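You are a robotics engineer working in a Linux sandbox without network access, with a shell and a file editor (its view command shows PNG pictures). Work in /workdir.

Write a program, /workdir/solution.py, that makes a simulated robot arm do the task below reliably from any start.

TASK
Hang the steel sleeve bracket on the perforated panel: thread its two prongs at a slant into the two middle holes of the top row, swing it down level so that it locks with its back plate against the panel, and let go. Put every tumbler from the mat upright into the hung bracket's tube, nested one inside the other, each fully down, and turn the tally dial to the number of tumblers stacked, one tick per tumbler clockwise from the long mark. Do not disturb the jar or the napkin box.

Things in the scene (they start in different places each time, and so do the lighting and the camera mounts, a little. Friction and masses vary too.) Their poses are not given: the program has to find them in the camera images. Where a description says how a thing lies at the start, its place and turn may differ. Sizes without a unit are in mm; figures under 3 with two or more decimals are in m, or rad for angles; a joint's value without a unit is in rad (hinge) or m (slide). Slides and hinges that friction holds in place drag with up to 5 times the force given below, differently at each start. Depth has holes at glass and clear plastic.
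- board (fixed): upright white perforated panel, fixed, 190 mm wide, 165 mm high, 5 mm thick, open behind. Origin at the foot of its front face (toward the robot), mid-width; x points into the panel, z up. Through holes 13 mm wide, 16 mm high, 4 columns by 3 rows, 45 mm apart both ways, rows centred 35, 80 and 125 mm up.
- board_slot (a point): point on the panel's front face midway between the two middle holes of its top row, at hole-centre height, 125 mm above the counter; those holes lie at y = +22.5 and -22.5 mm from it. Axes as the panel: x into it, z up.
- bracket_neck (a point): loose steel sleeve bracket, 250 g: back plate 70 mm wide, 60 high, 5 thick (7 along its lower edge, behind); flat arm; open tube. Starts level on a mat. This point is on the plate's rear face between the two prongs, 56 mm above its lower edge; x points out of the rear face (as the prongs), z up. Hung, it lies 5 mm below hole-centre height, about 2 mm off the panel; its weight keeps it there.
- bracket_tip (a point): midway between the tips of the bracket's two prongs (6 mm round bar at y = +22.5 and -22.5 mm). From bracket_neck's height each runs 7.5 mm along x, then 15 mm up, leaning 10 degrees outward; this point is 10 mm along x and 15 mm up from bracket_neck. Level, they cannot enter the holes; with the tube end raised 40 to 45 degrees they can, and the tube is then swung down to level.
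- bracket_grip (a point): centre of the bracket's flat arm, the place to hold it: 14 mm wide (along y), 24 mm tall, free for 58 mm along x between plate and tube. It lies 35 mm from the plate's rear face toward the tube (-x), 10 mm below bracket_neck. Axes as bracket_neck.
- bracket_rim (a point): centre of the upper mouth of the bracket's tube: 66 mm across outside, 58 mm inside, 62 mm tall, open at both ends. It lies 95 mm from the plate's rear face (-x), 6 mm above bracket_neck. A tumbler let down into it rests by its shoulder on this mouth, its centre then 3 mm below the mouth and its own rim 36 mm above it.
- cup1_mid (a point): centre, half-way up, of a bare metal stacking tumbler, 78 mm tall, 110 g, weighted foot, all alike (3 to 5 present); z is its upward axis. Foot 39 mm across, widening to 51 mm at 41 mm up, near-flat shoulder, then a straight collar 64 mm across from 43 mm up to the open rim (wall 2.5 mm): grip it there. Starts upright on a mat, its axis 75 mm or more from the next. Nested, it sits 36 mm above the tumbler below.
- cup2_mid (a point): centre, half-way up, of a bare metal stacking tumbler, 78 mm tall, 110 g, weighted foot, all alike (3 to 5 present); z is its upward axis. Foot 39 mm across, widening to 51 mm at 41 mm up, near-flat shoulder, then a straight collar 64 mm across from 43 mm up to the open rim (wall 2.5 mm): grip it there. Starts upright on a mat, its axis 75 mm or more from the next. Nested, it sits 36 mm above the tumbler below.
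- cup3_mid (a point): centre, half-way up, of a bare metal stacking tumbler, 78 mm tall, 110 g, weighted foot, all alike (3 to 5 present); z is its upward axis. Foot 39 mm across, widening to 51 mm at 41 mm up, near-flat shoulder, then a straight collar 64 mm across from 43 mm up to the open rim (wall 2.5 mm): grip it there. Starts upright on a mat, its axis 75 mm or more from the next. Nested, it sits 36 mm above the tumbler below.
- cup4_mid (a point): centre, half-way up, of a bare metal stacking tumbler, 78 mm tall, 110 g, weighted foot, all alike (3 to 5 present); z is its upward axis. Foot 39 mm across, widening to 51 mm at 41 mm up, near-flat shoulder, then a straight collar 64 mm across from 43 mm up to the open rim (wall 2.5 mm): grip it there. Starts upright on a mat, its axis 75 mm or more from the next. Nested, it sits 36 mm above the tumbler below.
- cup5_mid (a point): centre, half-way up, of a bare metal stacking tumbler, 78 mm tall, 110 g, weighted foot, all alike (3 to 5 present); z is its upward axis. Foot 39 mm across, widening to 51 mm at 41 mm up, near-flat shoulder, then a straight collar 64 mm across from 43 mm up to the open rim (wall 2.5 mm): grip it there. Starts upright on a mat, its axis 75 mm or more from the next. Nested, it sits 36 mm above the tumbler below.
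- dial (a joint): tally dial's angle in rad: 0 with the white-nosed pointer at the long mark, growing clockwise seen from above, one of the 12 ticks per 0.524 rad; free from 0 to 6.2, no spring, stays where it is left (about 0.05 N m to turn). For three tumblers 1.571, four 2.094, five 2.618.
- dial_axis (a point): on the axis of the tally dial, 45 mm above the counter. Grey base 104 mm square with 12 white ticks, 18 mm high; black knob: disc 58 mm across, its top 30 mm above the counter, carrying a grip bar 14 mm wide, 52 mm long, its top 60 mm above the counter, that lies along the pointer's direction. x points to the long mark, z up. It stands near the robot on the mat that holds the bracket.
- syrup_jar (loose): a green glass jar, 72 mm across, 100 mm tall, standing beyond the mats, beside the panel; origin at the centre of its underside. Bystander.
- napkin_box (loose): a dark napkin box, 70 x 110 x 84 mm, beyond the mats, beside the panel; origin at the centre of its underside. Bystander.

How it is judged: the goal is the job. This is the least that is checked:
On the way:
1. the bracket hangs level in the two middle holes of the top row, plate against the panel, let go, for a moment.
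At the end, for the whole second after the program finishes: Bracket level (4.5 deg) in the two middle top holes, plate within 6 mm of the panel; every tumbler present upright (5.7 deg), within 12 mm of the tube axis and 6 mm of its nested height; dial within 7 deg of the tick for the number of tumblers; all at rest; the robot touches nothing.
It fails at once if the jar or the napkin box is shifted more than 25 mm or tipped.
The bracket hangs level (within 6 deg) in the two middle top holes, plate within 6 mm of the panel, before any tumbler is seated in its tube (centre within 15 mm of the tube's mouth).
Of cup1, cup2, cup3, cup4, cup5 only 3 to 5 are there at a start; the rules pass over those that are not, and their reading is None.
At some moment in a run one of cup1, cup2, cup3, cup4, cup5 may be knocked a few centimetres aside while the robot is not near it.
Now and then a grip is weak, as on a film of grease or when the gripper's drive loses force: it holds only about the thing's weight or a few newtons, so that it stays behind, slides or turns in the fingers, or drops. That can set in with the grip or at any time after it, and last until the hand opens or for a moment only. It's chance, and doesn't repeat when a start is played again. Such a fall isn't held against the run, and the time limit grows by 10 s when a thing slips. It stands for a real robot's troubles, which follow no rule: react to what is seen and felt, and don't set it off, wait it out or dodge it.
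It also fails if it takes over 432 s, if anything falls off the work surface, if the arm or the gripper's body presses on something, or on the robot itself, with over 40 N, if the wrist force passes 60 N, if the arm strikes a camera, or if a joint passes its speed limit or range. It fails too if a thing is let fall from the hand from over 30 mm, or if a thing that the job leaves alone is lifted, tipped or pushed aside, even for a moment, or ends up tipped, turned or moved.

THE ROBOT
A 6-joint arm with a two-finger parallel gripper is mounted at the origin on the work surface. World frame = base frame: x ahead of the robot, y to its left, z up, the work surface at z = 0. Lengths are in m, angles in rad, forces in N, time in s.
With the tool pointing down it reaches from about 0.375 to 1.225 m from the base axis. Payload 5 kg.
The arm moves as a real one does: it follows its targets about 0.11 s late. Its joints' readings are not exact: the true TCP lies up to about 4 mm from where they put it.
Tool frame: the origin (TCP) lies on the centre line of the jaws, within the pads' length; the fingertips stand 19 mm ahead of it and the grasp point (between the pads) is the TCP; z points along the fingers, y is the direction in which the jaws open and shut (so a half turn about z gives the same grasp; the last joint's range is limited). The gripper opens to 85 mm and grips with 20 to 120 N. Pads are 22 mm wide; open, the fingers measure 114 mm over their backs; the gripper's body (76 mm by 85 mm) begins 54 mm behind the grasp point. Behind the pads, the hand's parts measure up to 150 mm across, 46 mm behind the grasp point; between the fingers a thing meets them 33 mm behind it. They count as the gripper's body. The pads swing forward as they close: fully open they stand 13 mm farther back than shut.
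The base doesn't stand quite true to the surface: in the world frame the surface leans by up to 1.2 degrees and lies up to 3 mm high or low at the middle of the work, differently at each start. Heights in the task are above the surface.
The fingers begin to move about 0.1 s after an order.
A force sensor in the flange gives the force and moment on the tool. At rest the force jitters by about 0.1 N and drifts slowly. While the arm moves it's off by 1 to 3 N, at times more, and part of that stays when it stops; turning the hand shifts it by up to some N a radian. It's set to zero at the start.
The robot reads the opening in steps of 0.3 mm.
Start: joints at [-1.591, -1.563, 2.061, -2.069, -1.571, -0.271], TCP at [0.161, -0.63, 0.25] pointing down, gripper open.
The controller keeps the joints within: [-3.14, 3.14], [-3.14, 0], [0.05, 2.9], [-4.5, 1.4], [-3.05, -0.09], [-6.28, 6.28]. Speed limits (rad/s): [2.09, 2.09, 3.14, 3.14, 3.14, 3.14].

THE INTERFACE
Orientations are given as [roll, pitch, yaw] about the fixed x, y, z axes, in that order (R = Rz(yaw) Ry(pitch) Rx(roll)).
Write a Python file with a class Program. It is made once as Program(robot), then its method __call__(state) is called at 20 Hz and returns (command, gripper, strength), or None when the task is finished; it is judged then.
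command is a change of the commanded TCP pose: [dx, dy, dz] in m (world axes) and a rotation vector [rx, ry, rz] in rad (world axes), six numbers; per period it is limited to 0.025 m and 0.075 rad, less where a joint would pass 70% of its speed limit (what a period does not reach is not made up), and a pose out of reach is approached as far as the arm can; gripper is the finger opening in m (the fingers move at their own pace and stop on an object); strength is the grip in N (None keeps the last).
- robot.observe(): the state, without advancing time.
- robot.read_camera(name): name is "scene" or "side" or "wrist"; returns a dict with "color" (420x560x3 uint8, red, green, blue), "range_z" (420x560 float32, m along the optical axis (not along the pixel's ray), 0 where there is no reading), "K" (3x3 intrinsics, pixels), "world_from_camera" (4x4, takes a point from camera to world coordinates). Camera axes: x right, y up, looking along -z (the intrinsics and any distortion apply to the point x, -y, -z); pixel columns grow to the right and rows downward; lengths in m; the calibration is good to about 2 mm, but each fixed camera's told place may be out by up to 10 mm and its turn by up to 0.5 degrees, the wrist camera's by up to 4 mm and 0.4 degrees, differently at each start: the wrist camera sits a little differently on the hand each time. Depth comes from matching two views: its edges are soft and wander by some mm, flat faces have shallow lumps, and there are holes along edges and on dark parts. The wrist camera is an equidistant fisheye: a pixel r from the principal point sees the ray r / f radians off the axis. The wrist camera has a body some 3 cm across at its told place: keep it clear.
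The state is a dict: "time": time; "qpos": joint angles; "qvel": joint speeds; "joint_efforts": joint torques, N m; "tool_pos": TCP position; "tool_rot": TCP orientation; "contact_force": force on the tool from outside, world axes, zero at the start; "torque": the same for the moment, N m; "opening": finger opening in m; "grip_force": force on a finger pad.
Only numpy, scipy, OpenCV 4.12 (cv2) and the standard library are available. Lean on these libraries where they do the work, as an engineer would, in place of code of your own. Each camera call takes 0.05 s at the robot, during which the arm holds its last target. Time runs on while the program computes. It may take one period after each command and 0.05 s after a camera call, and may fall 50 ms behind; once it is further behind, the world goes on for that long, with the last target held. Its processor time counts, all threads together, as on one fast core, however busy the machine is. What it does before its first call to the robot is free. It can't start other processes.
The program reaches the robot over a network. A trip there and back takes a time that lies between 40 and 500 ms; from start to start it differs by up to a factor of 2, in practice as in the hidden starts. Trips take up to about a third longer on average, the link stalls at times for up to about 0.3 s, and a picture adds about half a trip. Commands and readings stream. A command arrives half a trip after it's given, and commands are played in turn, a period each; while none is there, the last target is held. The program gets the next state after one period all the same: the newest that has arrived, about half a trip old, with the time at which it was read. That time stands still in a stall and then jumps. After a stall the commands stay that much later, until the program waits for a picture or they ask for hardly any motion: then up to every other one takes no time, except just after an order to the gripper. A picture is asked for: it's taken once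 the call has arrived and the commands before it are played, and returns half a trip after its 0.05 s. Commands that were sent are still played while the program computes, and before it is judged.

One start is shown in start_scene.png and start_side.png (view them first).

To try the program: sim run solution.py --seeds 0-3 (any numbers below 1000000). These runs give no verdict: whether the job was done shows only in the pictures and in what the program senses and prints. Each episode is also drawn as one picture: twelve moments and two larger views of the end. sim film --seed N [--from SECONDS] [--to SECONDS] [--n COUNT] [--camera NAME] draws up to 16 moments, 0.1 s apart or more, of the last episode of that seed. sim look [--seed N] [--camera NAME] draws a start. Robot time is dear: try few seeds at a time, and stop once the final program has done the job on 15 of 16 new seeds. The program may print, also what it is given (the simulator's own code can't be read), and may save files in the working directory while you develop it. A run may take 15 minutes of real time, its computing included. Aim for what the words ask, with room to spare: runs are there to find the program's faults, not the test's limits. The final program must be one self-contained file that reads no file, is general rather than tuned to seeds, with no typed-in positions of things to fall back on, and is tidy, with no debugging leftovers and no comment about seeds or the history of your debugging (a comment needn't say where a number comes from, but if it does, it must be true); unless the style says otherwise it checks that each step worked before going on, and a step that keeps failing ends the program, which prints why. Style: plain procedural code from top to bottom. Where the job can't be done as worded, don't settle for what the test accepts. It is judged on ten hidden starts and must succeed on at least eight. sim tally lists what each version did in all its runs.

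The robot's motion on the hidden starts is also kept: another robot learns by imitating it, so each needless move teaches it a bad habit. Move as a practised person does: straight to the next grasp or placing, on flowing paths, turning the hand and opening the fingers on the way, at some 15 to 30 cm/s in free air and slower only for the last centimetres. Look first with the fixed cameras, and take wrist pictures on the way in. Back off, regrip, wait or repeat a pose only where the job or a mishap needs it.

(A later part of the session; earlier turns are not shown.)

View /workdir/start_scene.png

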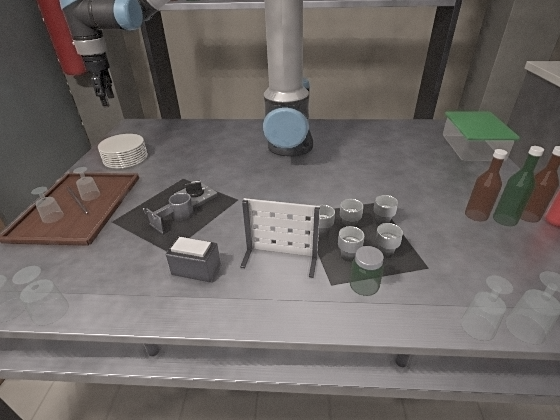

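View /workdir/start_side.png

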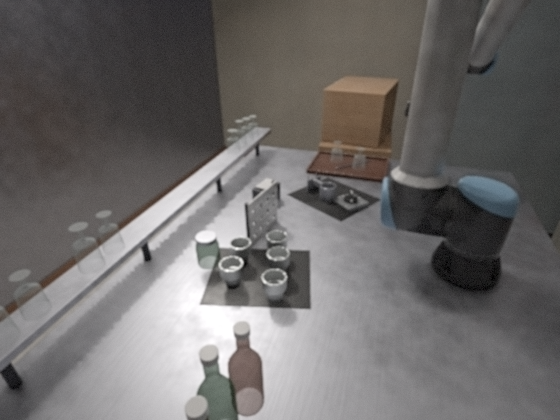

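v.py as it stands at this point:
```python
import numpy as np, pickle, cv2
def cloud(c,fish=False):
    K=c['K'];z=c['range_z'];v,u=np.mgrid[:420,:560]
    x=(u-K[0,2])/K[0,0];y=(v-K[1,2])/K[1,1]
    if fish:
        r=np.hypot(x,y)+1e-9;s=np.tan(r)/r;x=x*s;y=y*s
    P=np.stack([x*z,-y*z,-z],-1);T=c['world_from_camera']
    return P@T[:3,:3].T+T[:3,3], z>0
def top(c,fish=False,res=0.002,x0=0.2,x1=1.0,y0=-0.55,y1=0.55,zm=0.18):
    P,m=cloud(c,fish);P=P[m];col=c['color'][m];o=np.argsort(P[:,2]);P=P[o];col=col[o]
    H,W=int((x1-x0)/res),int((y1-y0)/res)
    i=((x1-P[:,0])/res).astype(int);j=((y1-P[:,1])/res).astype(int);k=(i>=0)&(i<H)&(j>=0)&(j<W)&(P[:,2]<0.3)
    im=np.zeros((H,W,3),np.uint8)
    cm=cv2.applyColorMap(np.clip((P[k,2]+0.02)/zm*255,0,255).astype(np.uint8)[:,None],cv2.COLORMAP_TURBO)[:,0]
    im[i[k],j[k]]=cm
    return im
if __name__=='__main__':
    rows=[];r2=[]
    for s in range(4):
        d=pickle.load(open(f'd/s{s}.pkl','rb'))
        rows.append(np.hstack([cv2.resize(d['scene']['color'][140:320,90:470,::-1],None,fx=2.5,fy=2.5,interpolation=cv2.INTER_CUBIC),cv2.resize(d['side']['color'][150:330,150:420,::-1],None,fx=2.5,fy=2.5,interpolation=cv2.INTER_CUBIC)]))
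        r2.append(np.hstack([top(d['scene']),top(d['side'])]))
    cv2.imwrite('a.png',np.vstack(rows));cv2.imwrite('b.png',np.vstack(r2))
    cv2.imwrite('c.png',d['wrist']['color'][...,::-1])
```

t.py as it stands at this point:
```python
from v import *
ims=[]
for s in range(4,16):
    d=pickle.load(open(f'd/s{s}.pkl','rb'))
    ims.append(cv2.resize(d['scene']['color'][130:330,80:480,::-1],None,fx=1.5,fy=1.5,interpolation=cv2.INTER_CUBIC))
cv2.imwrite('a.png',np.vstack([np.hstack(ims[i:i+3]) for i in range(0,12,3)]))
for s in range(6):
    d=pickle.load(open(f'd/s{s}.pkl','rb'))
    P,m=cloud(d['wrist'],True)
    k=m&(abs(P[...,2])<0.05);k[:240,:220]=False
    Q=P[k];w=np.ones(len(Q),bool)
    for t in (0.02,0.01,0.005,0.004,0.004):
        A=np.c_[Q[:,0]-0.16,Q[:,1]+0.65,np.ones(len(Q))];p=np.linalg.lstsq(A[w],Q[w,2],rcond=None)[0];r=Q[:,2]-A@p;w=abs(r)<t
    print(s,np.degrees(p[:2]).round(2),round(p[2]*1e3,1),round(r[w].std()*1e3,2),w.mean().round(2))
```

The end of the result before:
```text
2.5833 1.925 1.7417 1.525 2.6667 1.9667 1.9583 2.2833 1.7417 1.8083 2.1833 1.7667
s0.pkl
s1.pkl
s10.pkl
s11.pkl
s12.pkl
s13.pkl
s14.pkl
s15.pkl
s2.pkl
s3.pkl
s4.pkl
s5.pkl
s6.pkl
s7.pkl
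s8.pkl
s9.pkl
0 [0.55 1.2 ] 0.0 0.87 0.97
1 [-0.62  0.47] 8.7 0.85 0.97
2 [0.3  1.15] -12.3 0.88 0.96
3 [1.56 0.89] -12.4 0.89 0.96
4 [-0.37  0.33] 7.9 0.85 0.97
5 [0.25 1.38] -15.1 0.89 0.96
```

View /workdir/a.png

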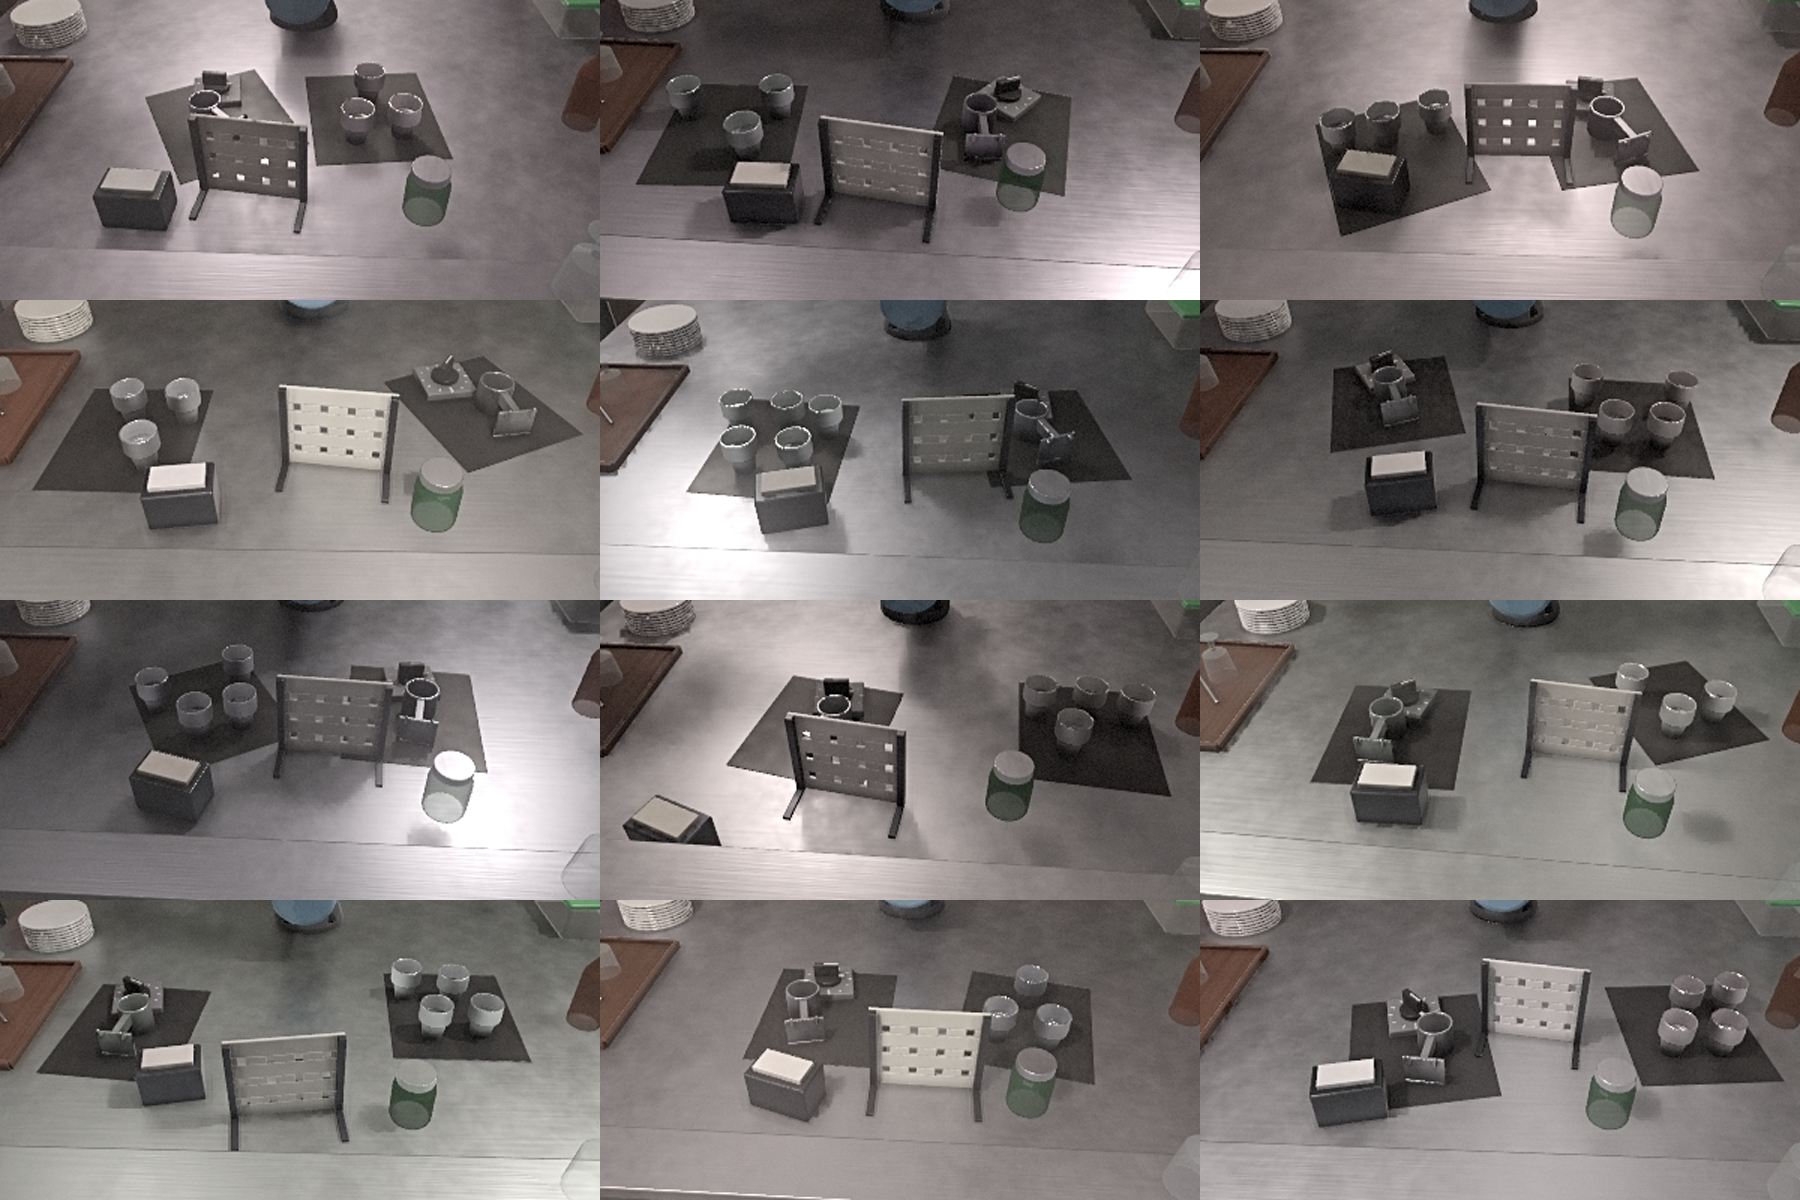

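```bash
cd /workdir; cat > t.py <<'E'
from v import *
def lev(c):
    P,m=cloud(c);P=P[m]
    Q=P[(abs(P[:,2])<0.05)&(P[:,0]>0.2)&(P[:,0]<0.8)&(abs(P[:,1])<0.45)];w=np.ones(len(Q),bool)
    for t in (0.02,0.01,0.005,0.004):
        A=np.c_[Q[:,:2],np.ones(len(Q))];p=np.linalg.lstsq(A[w],Q[w,2],rcond=None)[0];w=abs(Q[:,2]-A@p)<t
    P[:,2]-=P[:,:2]@p[:2]+p[2];return P
ims=[]
for s in range(16):
    d=pickle.load(open(f'd/s{s}.pkl','rb'))
    im=np.zeros((350,500,3),np.uint8)
    for ch,c in ((2,'scene'),(1,'side')):
        P=lev(d[c]);P=P[(P[:,2]>0.04)&(P[:,2]<0.2)]
        i=((0.9-P[:,0])/.002).astype(int);j=((0.5-P[:,1])/.002).astype(int);k=(i>=0)&(i<350)&(j>=0)&(j<500)
        im[i[k],j[k],ch]=255
    im[::50,:,0]=200;im[:,::50,0]=200;im[0]=255;im[:,0]=255
    ims.append(im)
cv2.imwrite('a.png',np.vstack([np.hstack(ims[i:i+4]) for i in range(0,16,4)]))
E
python3 t.py
```

View /workdir/a.png

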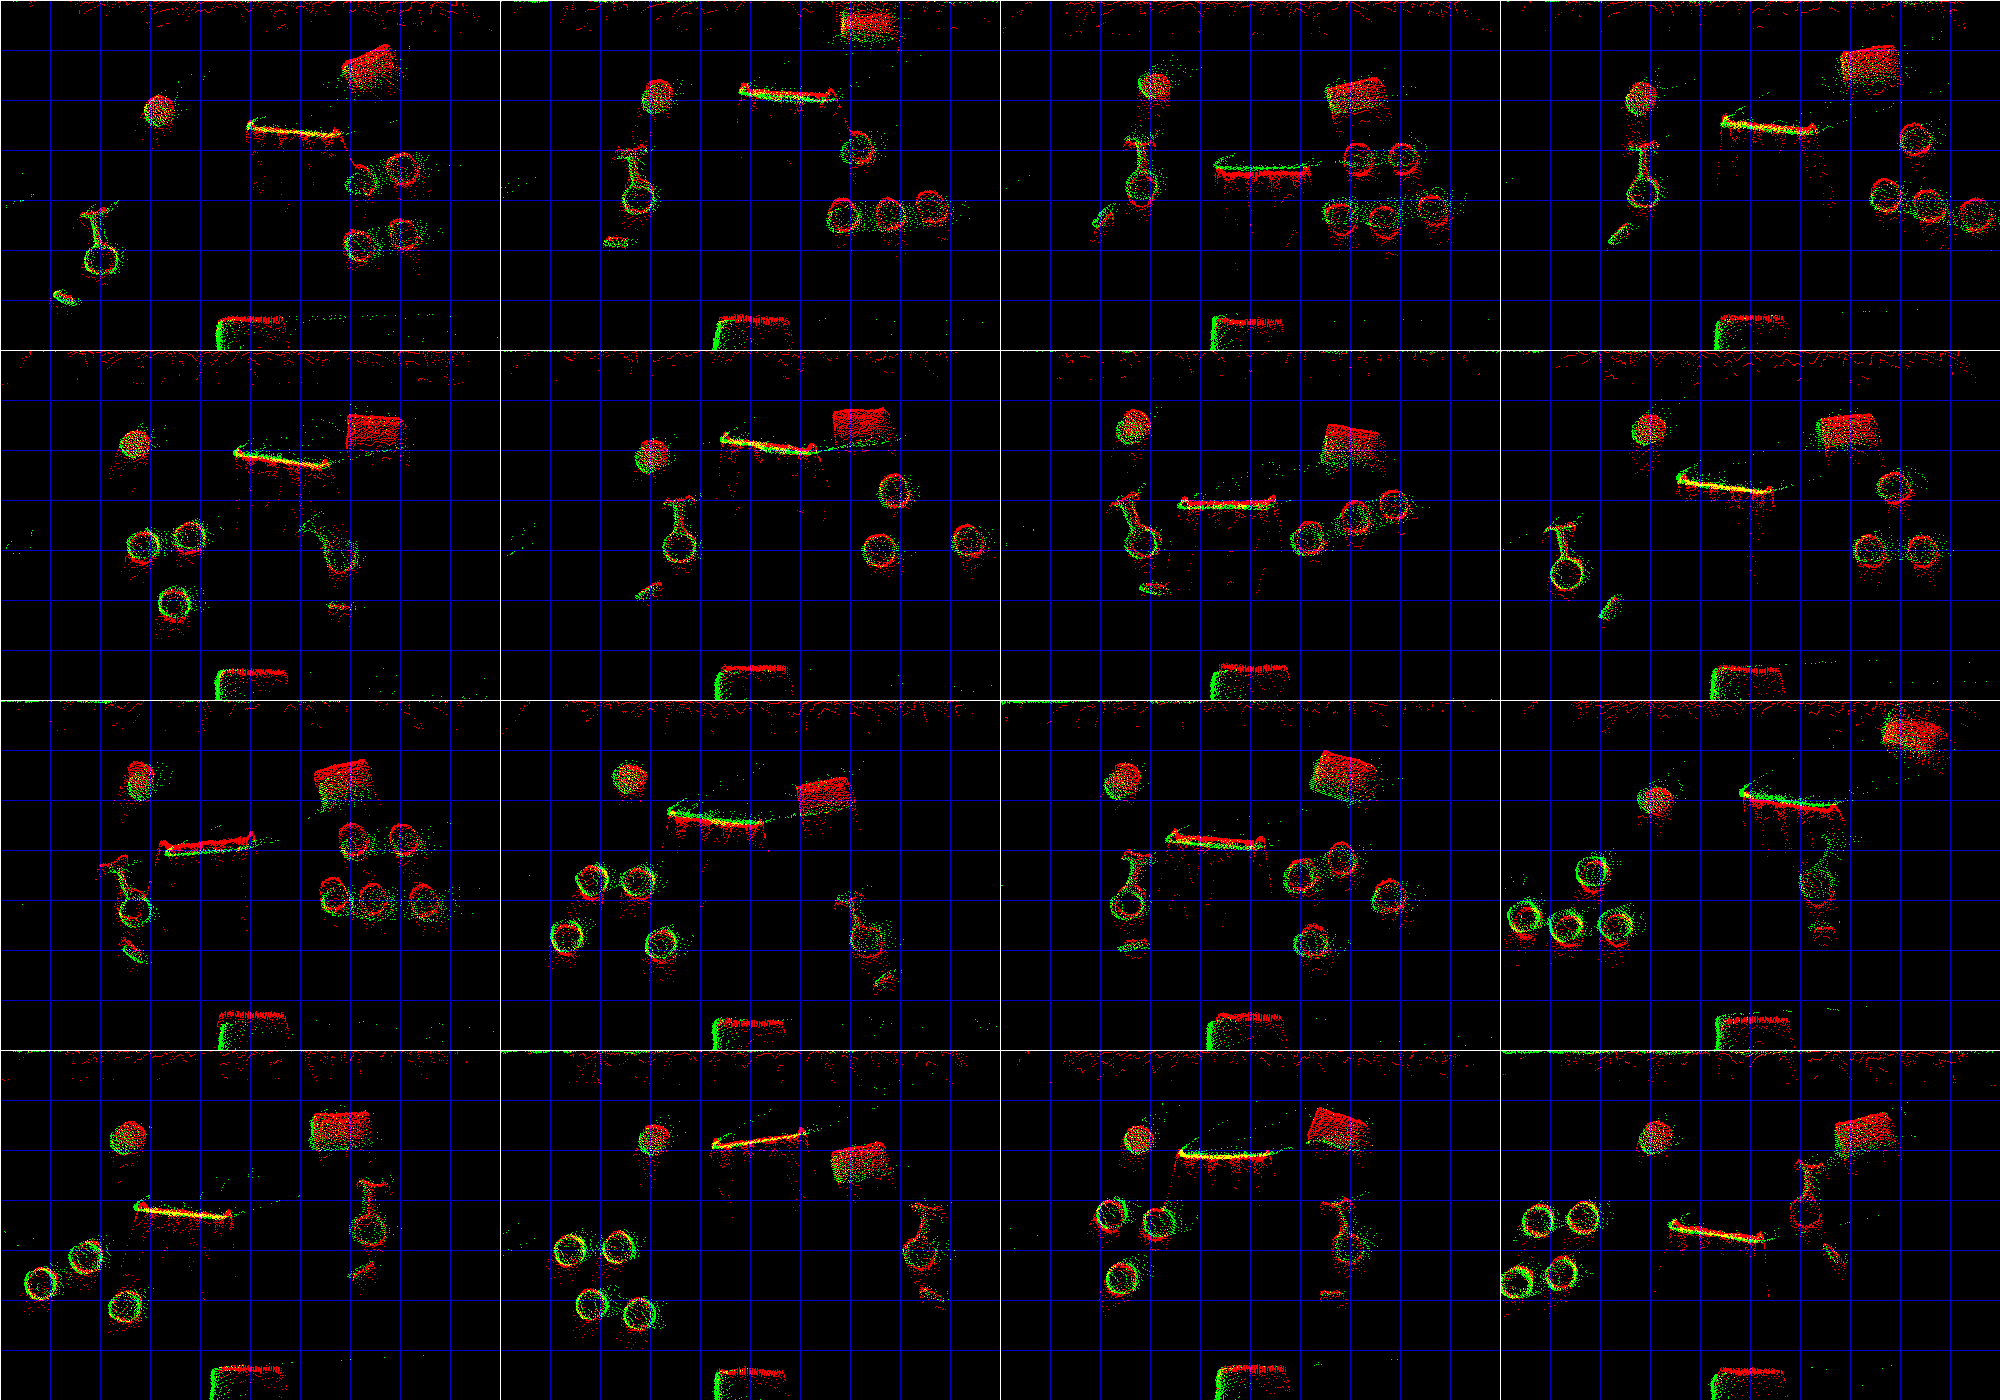

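```bash
cd /workdir; cat > t.py <<'E'
from v import *
ims=[]
for s in range(8):
    d=pickle.load(open(f'd/s{s}.pkl','rb'))
    c=d['wrist'];g=((c['color'][...,::-1]/255.)**0.6*255).astype(np.uint8)
    z=c['range_z'];dz=cv2.applyColorMap(np.clip((z-0.06)/0.12*255,0,255).astype(np.uint8),cv2.COLORMAP_TURBO);dz[z==0]=0
    ims.append(cv2.resize(np.hstack([g[240:350,60:200],g[240:350,300:440],dz[240:350,60:200],dz[240:350,300:440]]),None,fx=2.2,fy=2.2,interpolation=cv2.INTER_CUBIC))
cv2.imwrite('a.png',np.vstack(ims))
E
python3 t.py
```

View /workdir/a.png

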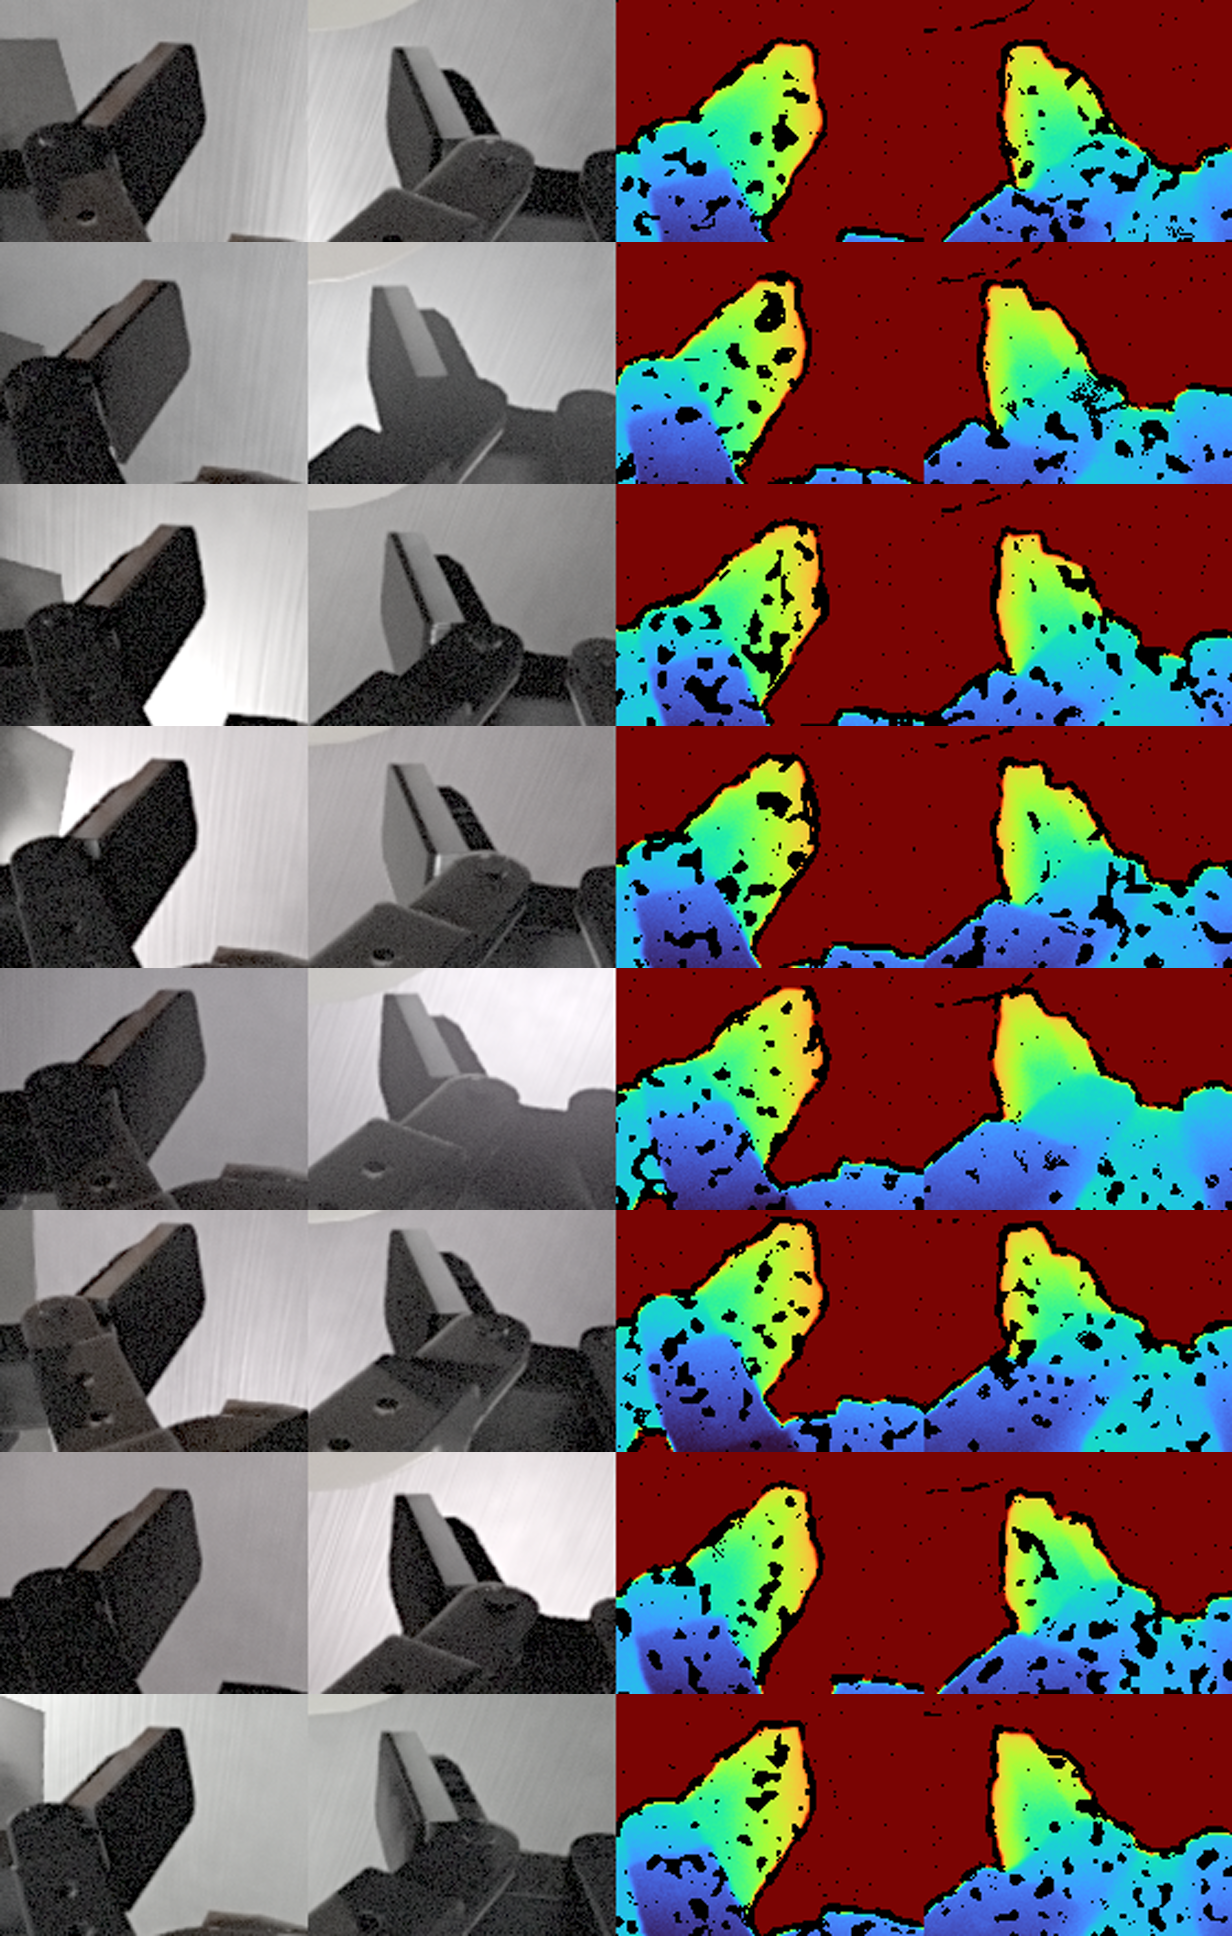

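```bash
cd /workdir; cat > t.py <<'E'
from v import *
from scipy.spatial.transform import Rotation as Ro
ims=[]
for s in range(16):
    d=pickle.load(open(f'd/s{s}.pkl','rb'))
    c=d['wrist'];st=d['st'];R=Ro.from_euler('xyz',st['tool_rot']).as_matrix()
    if s==0:print(R.T@(c['world_from_camera'][:3,3]-st['tool_pos']),R.T@c['world_from_camera'][:3,:3])
    P,m=cloud(c,True);m&=cv2.erode(m.astype(np.uint8),np.ones((5,5)))>0
    Q=(P[m]-st['tool_pos'])@R*1e3;Q=Q[(Q[:,2]<30)]
    o=[]
    for sg in(-1,1):
        k=(Q[:,2]>-20)&(Q[:,2]<0)&(sg*Q[:,1]>35)&(sg*Q[:,1]<55)
        q=Q[k];y=np.median(q[abs(q[:,0])<6,1]);x=np.median(q[(sg*(q[:,1]-y)>2)&(sg*(q[:,1]-y)<6),0])
        k=(sg*Q[:,1]>35)&(sg*Q[:,1]<55)
        o+=[y,x,np.percentile(Q[k,2],99.5)]
    print(s,np.round(o,1),'gap',round(o[3]-o[0],1))
    if s<4:
        im=np.zeros((700,900,3),np.uint8)
        for q in Q:
            cv2.circle(im,(int(450+q[1]*5),int(400+q[2]*4)),0,(255,255,255))
            if q[2]>-25:cv2.circle(im,(int(450+q[1]*5),int(600-q[0]*5)),0,(0,255,255))
        ims.append(im)
cv2.imwrite('a.png',np.vstack([np.hstack(ims[:2]),np.hstack(ims[2:])]))
E
python3 t.py
```

View /workdir/a.png

```text
[ 0.06795037  0.01801462 -0.1238697 ] [[ 1.18130643e-04  9.63728142e-01  2.66885844e-01]
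 [ 9.99999242e-01 -4.40957869e-04  1.14967864e-03]
 [ 1.22566308e-03  2.66885505e-01 -9.63727464e-01]]
0 [-41.2   9.2   0.7  43.7   9.7  -3.3] gap 84.9
1 [-45.7   9.6   0.9  39.7   9.7  -3.2] gap 85.4
2 [-42.2   8.3   1.2  43.    8.2  -2.6] gap 85.1
3 [-42.9  11.5  -1.7  42.6  11.4  -3.7] gap 85.5
4 [-42.7  12.    4.7  42.3  12.3   0.4] gap 85.0
5 [-42.2  14.    3.2  43.8  13.6  -0.8] gap 86.0
6 [-42.   11.1  -0.5  43.7  11.   -3.7] gap 85.6
7 [-44.4  10.7   2.   41.3  11.2  -1.5] gap 85.7
8 [-44.4  10.5   2.2  41.2  10.2  -1.4] gap 85.6
9 [-41.1  11.6  -0.4  44.   11.3  -2.7] gap 85.1
10 [-45.4   8.7   3.4  48.5   5.5  -2.2] gap 93.8
11 [-41.9   8.1   3.9  43.9   8.   -1.1] gap 85.7
12 [-42.9  13.   -3.3  42.3  12.8  -3.8] gap 85.2
13 [-40.9  11.1  -1.1  44.2  11.4  -3. ] gap 85.1
14 [-41.5  10.   -0.7  43.4   9.8  -2.9] gap 84.9
15 [-46.4  11.9  -0.8  38.9  12.   -5.5] gap 85.4
```

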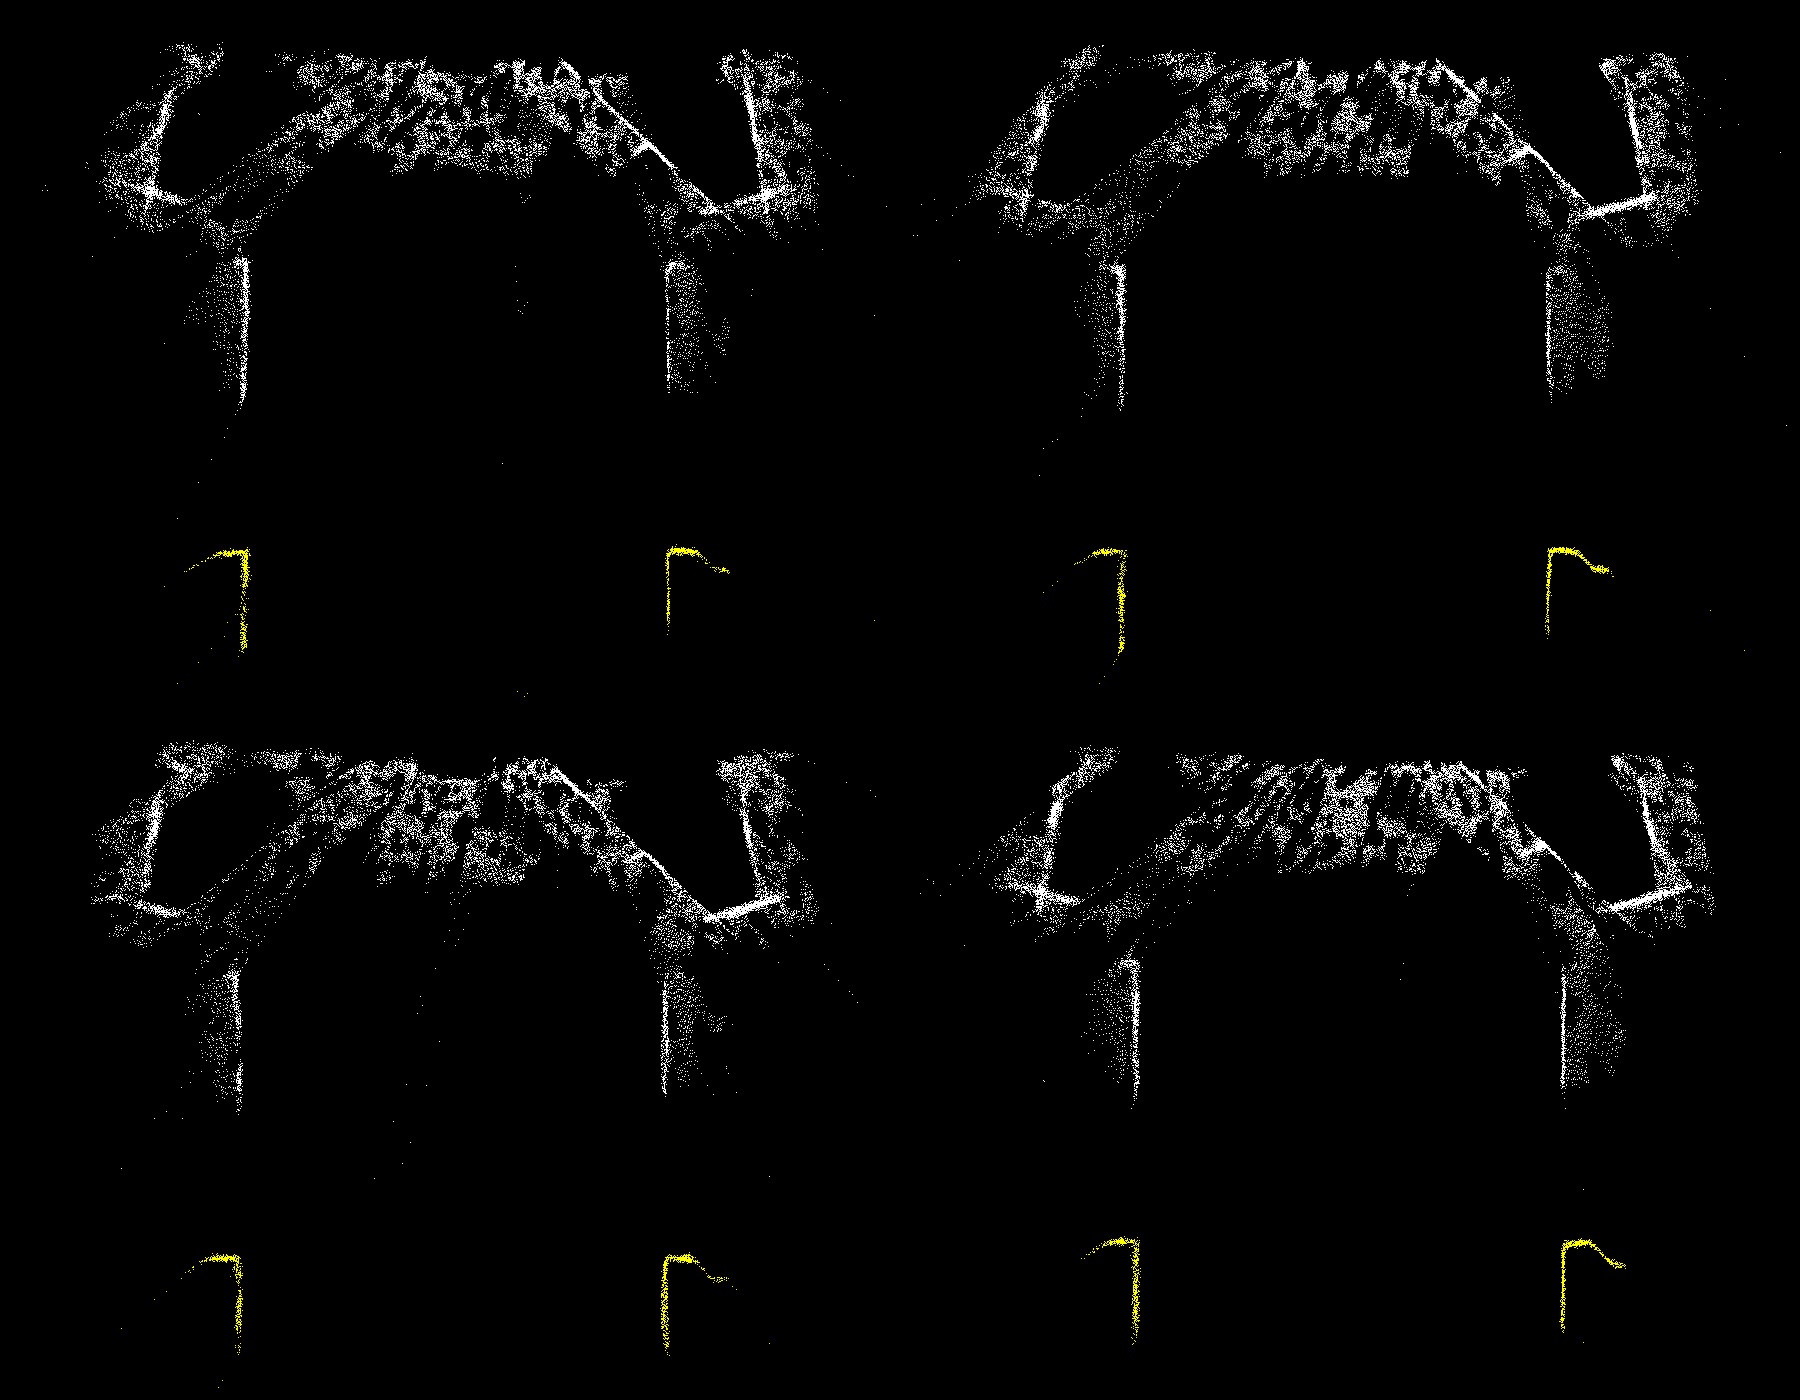

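```bash
cd /workdir; cat > thr.py <<'E'
import numpy as np
def clear(nx,nz,th,parts=False):
    c,s=np.cos(th),np.sin(th)
    t=np.linspace(0,1,30)[:,None]
    pr=np.vstack([t*[7.5,0],[7.5,0]+t*[2.6,14.77]])
    W=lambda q:(nx[...,None]+q[:,0]*c+q[:,1]*s, nz[...,None]-q[:,0]*s+q[:,1]*c)
    x,z=W(pr)
    dx=np.abs(x-2.5)-2.5;dz=8-np.abs(z)
    d=np.hypot(np.maximum(dx,0),np.maximum(dz,0))+np.minimum(np.maximum(dx,dz),0)-3
    x,z=W(np.array([[0,4.],[2,-56]]))
    return np.minimum(d.min(-1),(-x).min(-1))
nx,nz=np.meshgrid(np.arange(-8,2,.05),np.arange(-8,8,.05))
for th in (55,50,45,42,40,35,30,25,20,15,10,7,5,3,0):
    C=clear(nx,nz,np.radians(th));i=np.unravel_index(C.argmax(),C.shape);k=C>0
    print(th,round(nx[i],2),round(nz[i],2),round(C[i],2),'range',*(np.round([nx[k].min(),nx[k].max(),nz[k].min(),nz[k].max()],1) if k.any() else []))
for th in (42,45,50,55):
  print(th)
  for x in (-24,-20,-17,-14,-11,-8,-6,-5,-4):
    z=np.arange(-15,10,.05);C=clear(np.full_like(z,x),z,np.radians(th));k=C>0;print('  ',x,round(z[C.argmax()],1),round(C.max(),2),z[k].min().round(1),z[k].max().round(1))
E
python3 thr.py
```

```text
55 -6.6 3.9 3.2 range -8.0 -3.3 -0.3 7.9
50 -5.9 3.5 2.83 range -8.0 -3.1 -0.6 7.9
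45 -5.4 2.9 2.57 range -8.0 -2.9 -0.9 7.3
42 -5.15 2.5 2.47 range -8.0 -2.7 -1.1 7.0
40 -5.0 2.2 2.38 range -8.0 -2.6 -1.2 6.8
35 -4.5 1.55 2.21 range -8.0 -2.3 -1.3 6.3
30 -4.05 0.8 2.05 range -8.0 -2.0 -1.7 5.9
25 -3.6 0.05 1.88 range -7.3 -1.7 -1.9 5.6
20 -3.1 -0.7 1.72 range -6.1 -1.4 -2.5 5.3
15 -2.55 -1.5 1.51 range -5.0 -1.1 -3.3 5.2
10 -2.05 -2.4 1.31 range -3.9 -0.7 -4.0 5.0
7 -1.7 -2.95 1.18 range -3.3 -0.5 -4.3 5.0
5 -1.45 -3.3 1.08 range -2.8 -0.4 -4.5 4.9
3 -1.2 -3.7 0.97 range -2.4 -0.3 -4.7 4.7
0 -1.9 -5.1 -0.13 range
42
   -24 -4.2 7.36 -15.0 10.0
   -20 -3.9 5.12 -10.7 2.3
   -17 -3.1 3.91 -8.1 0.8
   -14 -2.1 2.88 -5.7 0.8
   -11 -0.9 1.93 -3.4 1.1
   -8 1.2 1.78 -1.0 3.4
   -6 2.2 2.18 0.0 5.0
   -5 2.4 2.32 0.1 5.8
   -4 1.4 1.32 0.1 6.5
45
   -24 -3.3 7.25 -15.0 10.0
   -20 -3.0 5.12 -9.5 2.9
   -17 -2.3 4.0 -7.2 1.7
   -14 -1.4 3.05 -5.1 1.7
   -11 -0.3 2.24 -3.0 2.2
   -8 1.7 2.12 -0.9 4.3
   -6 2.7 2.42 0.3 5.7
   -5 2.5 2.17 0.4 6.4
   -4 1.5 1.17 0.4 7.1
50
   -24 -1.7 7.11 -15.0 10.0
   -20 -1.6 5.14 -7.7 4.2
   -17 -0.9 4.19 -5.8 3.2
   -14 -0.1 3.39 -4.0 3.2
   -11 0.8 2.74 -2.3 3.8
   -8 2.5 2.67 -0.6 5.6
   -6 3.5 2.83 0.6 6.7
   -5 2.7 1.94 0.8 7.3
   -4 1.7 0.94 0.8 7.9
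55
   -24 -0.2 7.06 -15.0 10.0
   -20 -0.1 5.18 -6.0 5.7
   -17 0.4 4.4 -4.4 4.8
   -14 1.1 3.74 -3.0 4.8
   -11 1.9 3.2 -1.6 5.4
   -8 3.3 3.19 -0.2 6.8
   -6 3.7 2.72 0.7 7.7
   -5 2.9 1.72 1.1 8.2
   -4 1.9 0.72 1.2 8.5
```

```bash
cd /workdir; cat > core.py <<'E'
from types import SimpleNamespace
import cv2
import numpy as np
from scipy import ndimage
from scipy.optimize import least_squares
from scipy.spatial.transform import Rotation

PERIOD=0.05
def pose(p=(0,0,0), roll=0., pitch=0., yaw=0.):
    T=np.eye(4); T[:3,:3]=Rotation.from_euler('xyz',[roll,pitch,yaw]).as_matrix(); T[:3,3]=p; return T
def apply(T,p): return np.asarray(p)@T[:3,:3].T+T[:3,3]
inv=np.linalg.inv
def cloud(c,fish=False):
    K=c['K'];z=c['range_z'];v,u=np.mgrid[:420,:560]
    x=(u-K[0,2])/K[0,0];y=(v-K[1,2])/K[1,1]
    if fish:
        r=np.hypot(x,y)+1e-9;s=np.tan(r)/r;x=x*s;y=y*s
    return apply(c['world_from_camera'],np.stack([x*z,-y*z,-z],-1)), z>0
def lev(c):
    P,m=cloud(c);P=P[m]
    Q=P[(abs(P[:,2])<0.05)&(P[:,0]>0.2)&(P[:,0]<0.8)&(abs(P[:,1])<0.45)][::5];w=np.ones(len(Q),bool)
    for t in (0.02,0.01,0.005,0.004):
        A=np.c_[Q[:,:2],np.ones(len(Q))];p=np.linalg.lstsq(A[w],Q[w,2],rcond=None)[0];w=abs(Q[:,2]-A@p)<t
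    P[:,2]-=P[:,:2]@p[:2]+p[2];return P,p
CELL=0.004;ORG=np.array([0.2,-0.58]);SH=(165,290)
def layer(P,lo,hi):
    q=P[(P[:,2]>lo)&(P[:,2]<hi)];ij=np.round((q[:,:2]-ORG)/CELL).astype(int);ij=ij[((ij>=0)&(ij<SH)).all(1)]
    L=np.zeros(SH,np.float32);L[ij[:,0],ij[:,1]]=1;return L
def stamp(f,n,yaw=0):
    g=np.stack(np.mgrid[-n:n+1,-n:n+1],-1)*CELL;c,s=np.cos(yaw),np.sin(yaw)
    k=f(g[...,0]*c+g[...,1]*s,-g[...,0]*s+g[...,1]*c).astype(np.float32);return k/k.sum()
def corr(L,k):return cv2.filter2D(L,-1,k,borderType=cv2.BORDER_CONSTANT)
def coarse(a,b):
    (A,pa),(B,pb)=lev(a),lev(b);P=np.vstack([A,B]);P=P[np.hypot(P[:,0],P[:,1])>0.33]
    hi=layer(P[P[:,0]<0.8],0.12,0.175);lab,n=ndimage.label(hi,np.ones((3,3)));k=np.argmax(np.bincount(lab[lab>0]))
    q=np.argwhere(lab==k)*CELL+ORG;c=q.mean(0);u=np.linalg.svd(q-c,full_matrices=False)[2][1];u*=np.sign(u[0])
    panel=pose([*c,0],yaw=np.arctan2(u[1],u[0]))
    rim=layer(P,0.068,0.086);above=layer(P,0.09,0.18)
    ring=stamp(lambda x,y:abs(np.hypot(x,y)-0.031)<0.004,10);disc=stamp(lambda x,y:np.hypot(x,y)<0.017,10);big=stamp(lambda x,y:np.hypot(x,y)<0.036,10)
    S=corr(rim,ring)-corr(rim,disc)-2*corr(above,big);cups=[]
    for _ in range(7):
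        ij=np.unravel_index(S.argmax(),SH);cups.append((np.array(ij)*CELL+ORG,S[ij]));cv2.circle(S,(int(ij[1]),int(ij[0])),14,-1,-1)
    mid=layer(P,0.045,0.066);best=(-9,)
    pen=corr(layer(P,0.07,0.18),big)
    for yaw in np.radians(np.arange(-180,180,10)):
        k=stamp(lambda x,y:abs(np.hypot(x,y)-0.031)<0.004,27,yaw)+stamp(lambda x,y:(abs(y)<0.007)&(abs(x-0.062)<0.028)|(abs(y)<0.035)&(abs(x-0.094)<0.005),27,yaw)\
          -stamp(lambda x,y:(abs(y)>0.016)&(abs(y)<0.035)&(abs(x-0.06)<0.02),27,yaw)
        S=corr(mid,k)-3*pen;ij=np.unravel_index(S.argmax(),SH)
        if S[ij]>best[0]:best=(S[ij],pose([*(np.array(ij)*CELL+ORG),0],yaw=yaw)@pose([0.095,0,0.056]))
    low=layer(P,0.012,0.035)
    S=corr(low,stamp(lambda x,y:(np.hypot(x,y)<0.052),16))+corr(mid,stamp(lambda x,y:np.hypot(x,y)<0.02,16))-corr(mid,stamp(lambda x,y:abs(np.hypot(x,y)-0.042)<0.01,16))*2-3*pen
    ij=np.unravel_index(S.argmax(),SH)
    return panel,cups,best,(np.array(ij)*CELL+ORG,S[ij])
def glide(arm,way,grip=None,strength=None):
    """way: list of (T, speed)"""
    P=[arm.T[:3,3]];Q=[Rotation.from_matrix(arm.T[:3,:3]).as_quat()];T0=arm.T
    for T,v in way:
        R0=Rotation.from_matrix(T0[:3,:3]);w=(Rotation.from_matrix(T[:3,:3])*R0.inv()).as_rotvec();d=T[:3,3]-T0[:3,3]
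        n=max(1,int(np.ceil(max(np.linalg.norm(d)/v,np.linalg.norm(w)/1.0)/PERIOD)))
        for f in np.arange(1,n+1)/n:
            P.append(T0[:3,3]+f*d);q=(Rotation.from_rotvec(f*w)*R0).as_quat();Q.append(q*np.sign(q@Q[-1]))
        T0=T
    X=np.c_[P,Q];k=np.hanning(11)[1:-1];k/=k.sum()
    X=ndimage.convolve1d(np.pad(X,((4,4),(0,0)),'edge'),k,axis=0,mode='nearest')
    if grip is not None:arm.grip=grip
    for x in X[1:]:
        R=Rotation.from_quat(x[3:]);cmd=np.r_[x[:3]-arm.T[:3,3],(R*Rotation.from_matrix(arm.T[:3,:3]).inv()).as_rotvec()]
        arm.T=np.eye(4);arm.T[:3,:3]=R.as_matrix();arm.T[:3,3]=x[:3]
        arm.st=yield cmd,arm.grip,strength
def hold(arm,n):
    for _ in range(n):arm.st=yield np.zeros(6),arm.grip,None
E
cat > t.py <<'E'
from core import *
import pickle,time
for s in range(16):
    d=pickle.load(open(f'd/s{s}.pkl','rb'));t=time.time()
    p,c,b,dl=coarse(d['scene'],d['side'])
    yw=lambda T:round(np.degrees(np.arctan2(T[1,0],T[0,0])))
    print(s,p[:2,3].round(3),yw(p),[round(float(x[1]),2) for x in c],round(b[0],2),b[1][:2,3].round(3),yw(b[1]),dl[0].round(3),round(dl[1],2),round(time.time()-t,2))
E
python3 t.py
```

```text
0 [ 0.633 -0.088] -6 [0.4, 0.35, 0.32, 0.28, 0.28, 0.26, 0.24] 1.74 [0.474 0.312] 10 [0.3   0.376] 1.51 0.18
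1 [ 0.711 -0.078] -4 [0.54, 0.45, 0.44, 0.39, 0.27, 0.23, 0.21] 1.74 [0.598 0.236] 10 [0.416 0.272] 1.41 0.16
2 [ 0.554 -0.025] -2 [0.49, 0.32, 0.31, 0.29, 0.29, 0.29, 0.29] 1.67 [0.615 0.216] 0 [0.464 0.288] 1.61 0.16
3 [ 0.644 -0.037] -6 [0.46, 0.36, 0.34, 0.33, 0.33, 0.32, 0.26] 1.77 [0.611 0.212] 0 [0.428 0.264] 1.32 0.17
4 [ 0.677 -0.06 ] -7 [0.61, 0.43, 0.4, 0.33, 0.29, 0.29, 0.23] 1.18 [ 0.553 -0.111] 50 [ 0.38  -0.176] 1.13 0.17
5 [ 0.706 -0.04 ] -7 [0.47, 0.38, 0.35, 0.28, 0.27, 0.25, 0.19] 1.75 [0.599 0.14 ] 0 [0.416 0.2  ] 1.36 0.16
6 [0.592 0.047] 1 [0.41, 0.35, 0.34, 0.33, 0.32, 0.27, 0.24] 1.68 [0.605 0.248] 20 [0.42  0.196] 1.35 0.16
7 [0.624 0.054] -8 [0.51, 0.35, 0.33, 0.32, 0.31, 0.29, 0.23] 1.87 [0.546 0.38 ] 10 [0.384 0.28 ] 1.47 0.16
8 [0.607 0.082] 6 [0.38, 0.37, 0.36, 0.32, 0.32, 0.3, 0.3] 1.44 [0.569 0.264] 20 [0.396 0.236] 1.44 0.16
9 [0.658 0.069] -8 [0.65, 0.51, 0.44, 0.38, 0.3, 0.26, 0.24] 1.38 [ 0.501 -0.2  ] 20 [ 0.336 -0.272] 0.97 0.17
10 [0.617 0.072] -4 [0.51, 0.34, 0.32, 0.28, 0.27, 0.27, 0.24] 1.68 [0.586 0.228] -10 [0.404 0.236] 1.42 0.16
11 [ 0.693 -0.073] -9 [0.49, 0.48, 0.47, 0.35, 0.31, 0.29, 0.28] 1.08 [ 0.614 -0.152] -10 [ 0.44 -0.14] 0.98 0.17
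12 [0.571 0.133] -7 [0.59, 0.57, 0.39, 0.32, 0.31, 0.28, 0.28] 1.69 [ 0.635 -0.24 ] 0 [ 0.452 -0.22 ] 1.14 0.16
13 [ 0.716 -0.016] 7 [0.59, 0.58, 0.53, 0.53, 0.32, 0.29, 0.27] 1.56 [ 0.586 -0.356] -10 [ 0.408 -0.36 ] 0.87 0.17
14 [0.684 0.052] -2 [0.56, 0.46, 0.37, 0.33, 0.28, 0.27, 0.25] 1.46 [ 0.594 -0.18 ] 10 [ 0.412 -0.16 ] 1.19 0.17
15 [0.532 0.067] -7 [0.61, 0.58, 0.58, 0.43, 0.32, 0.29, 0.28] 1.42 [ 0.667 -0.112] 0 [ 0.488 -0.164] 1.29 0.16
```

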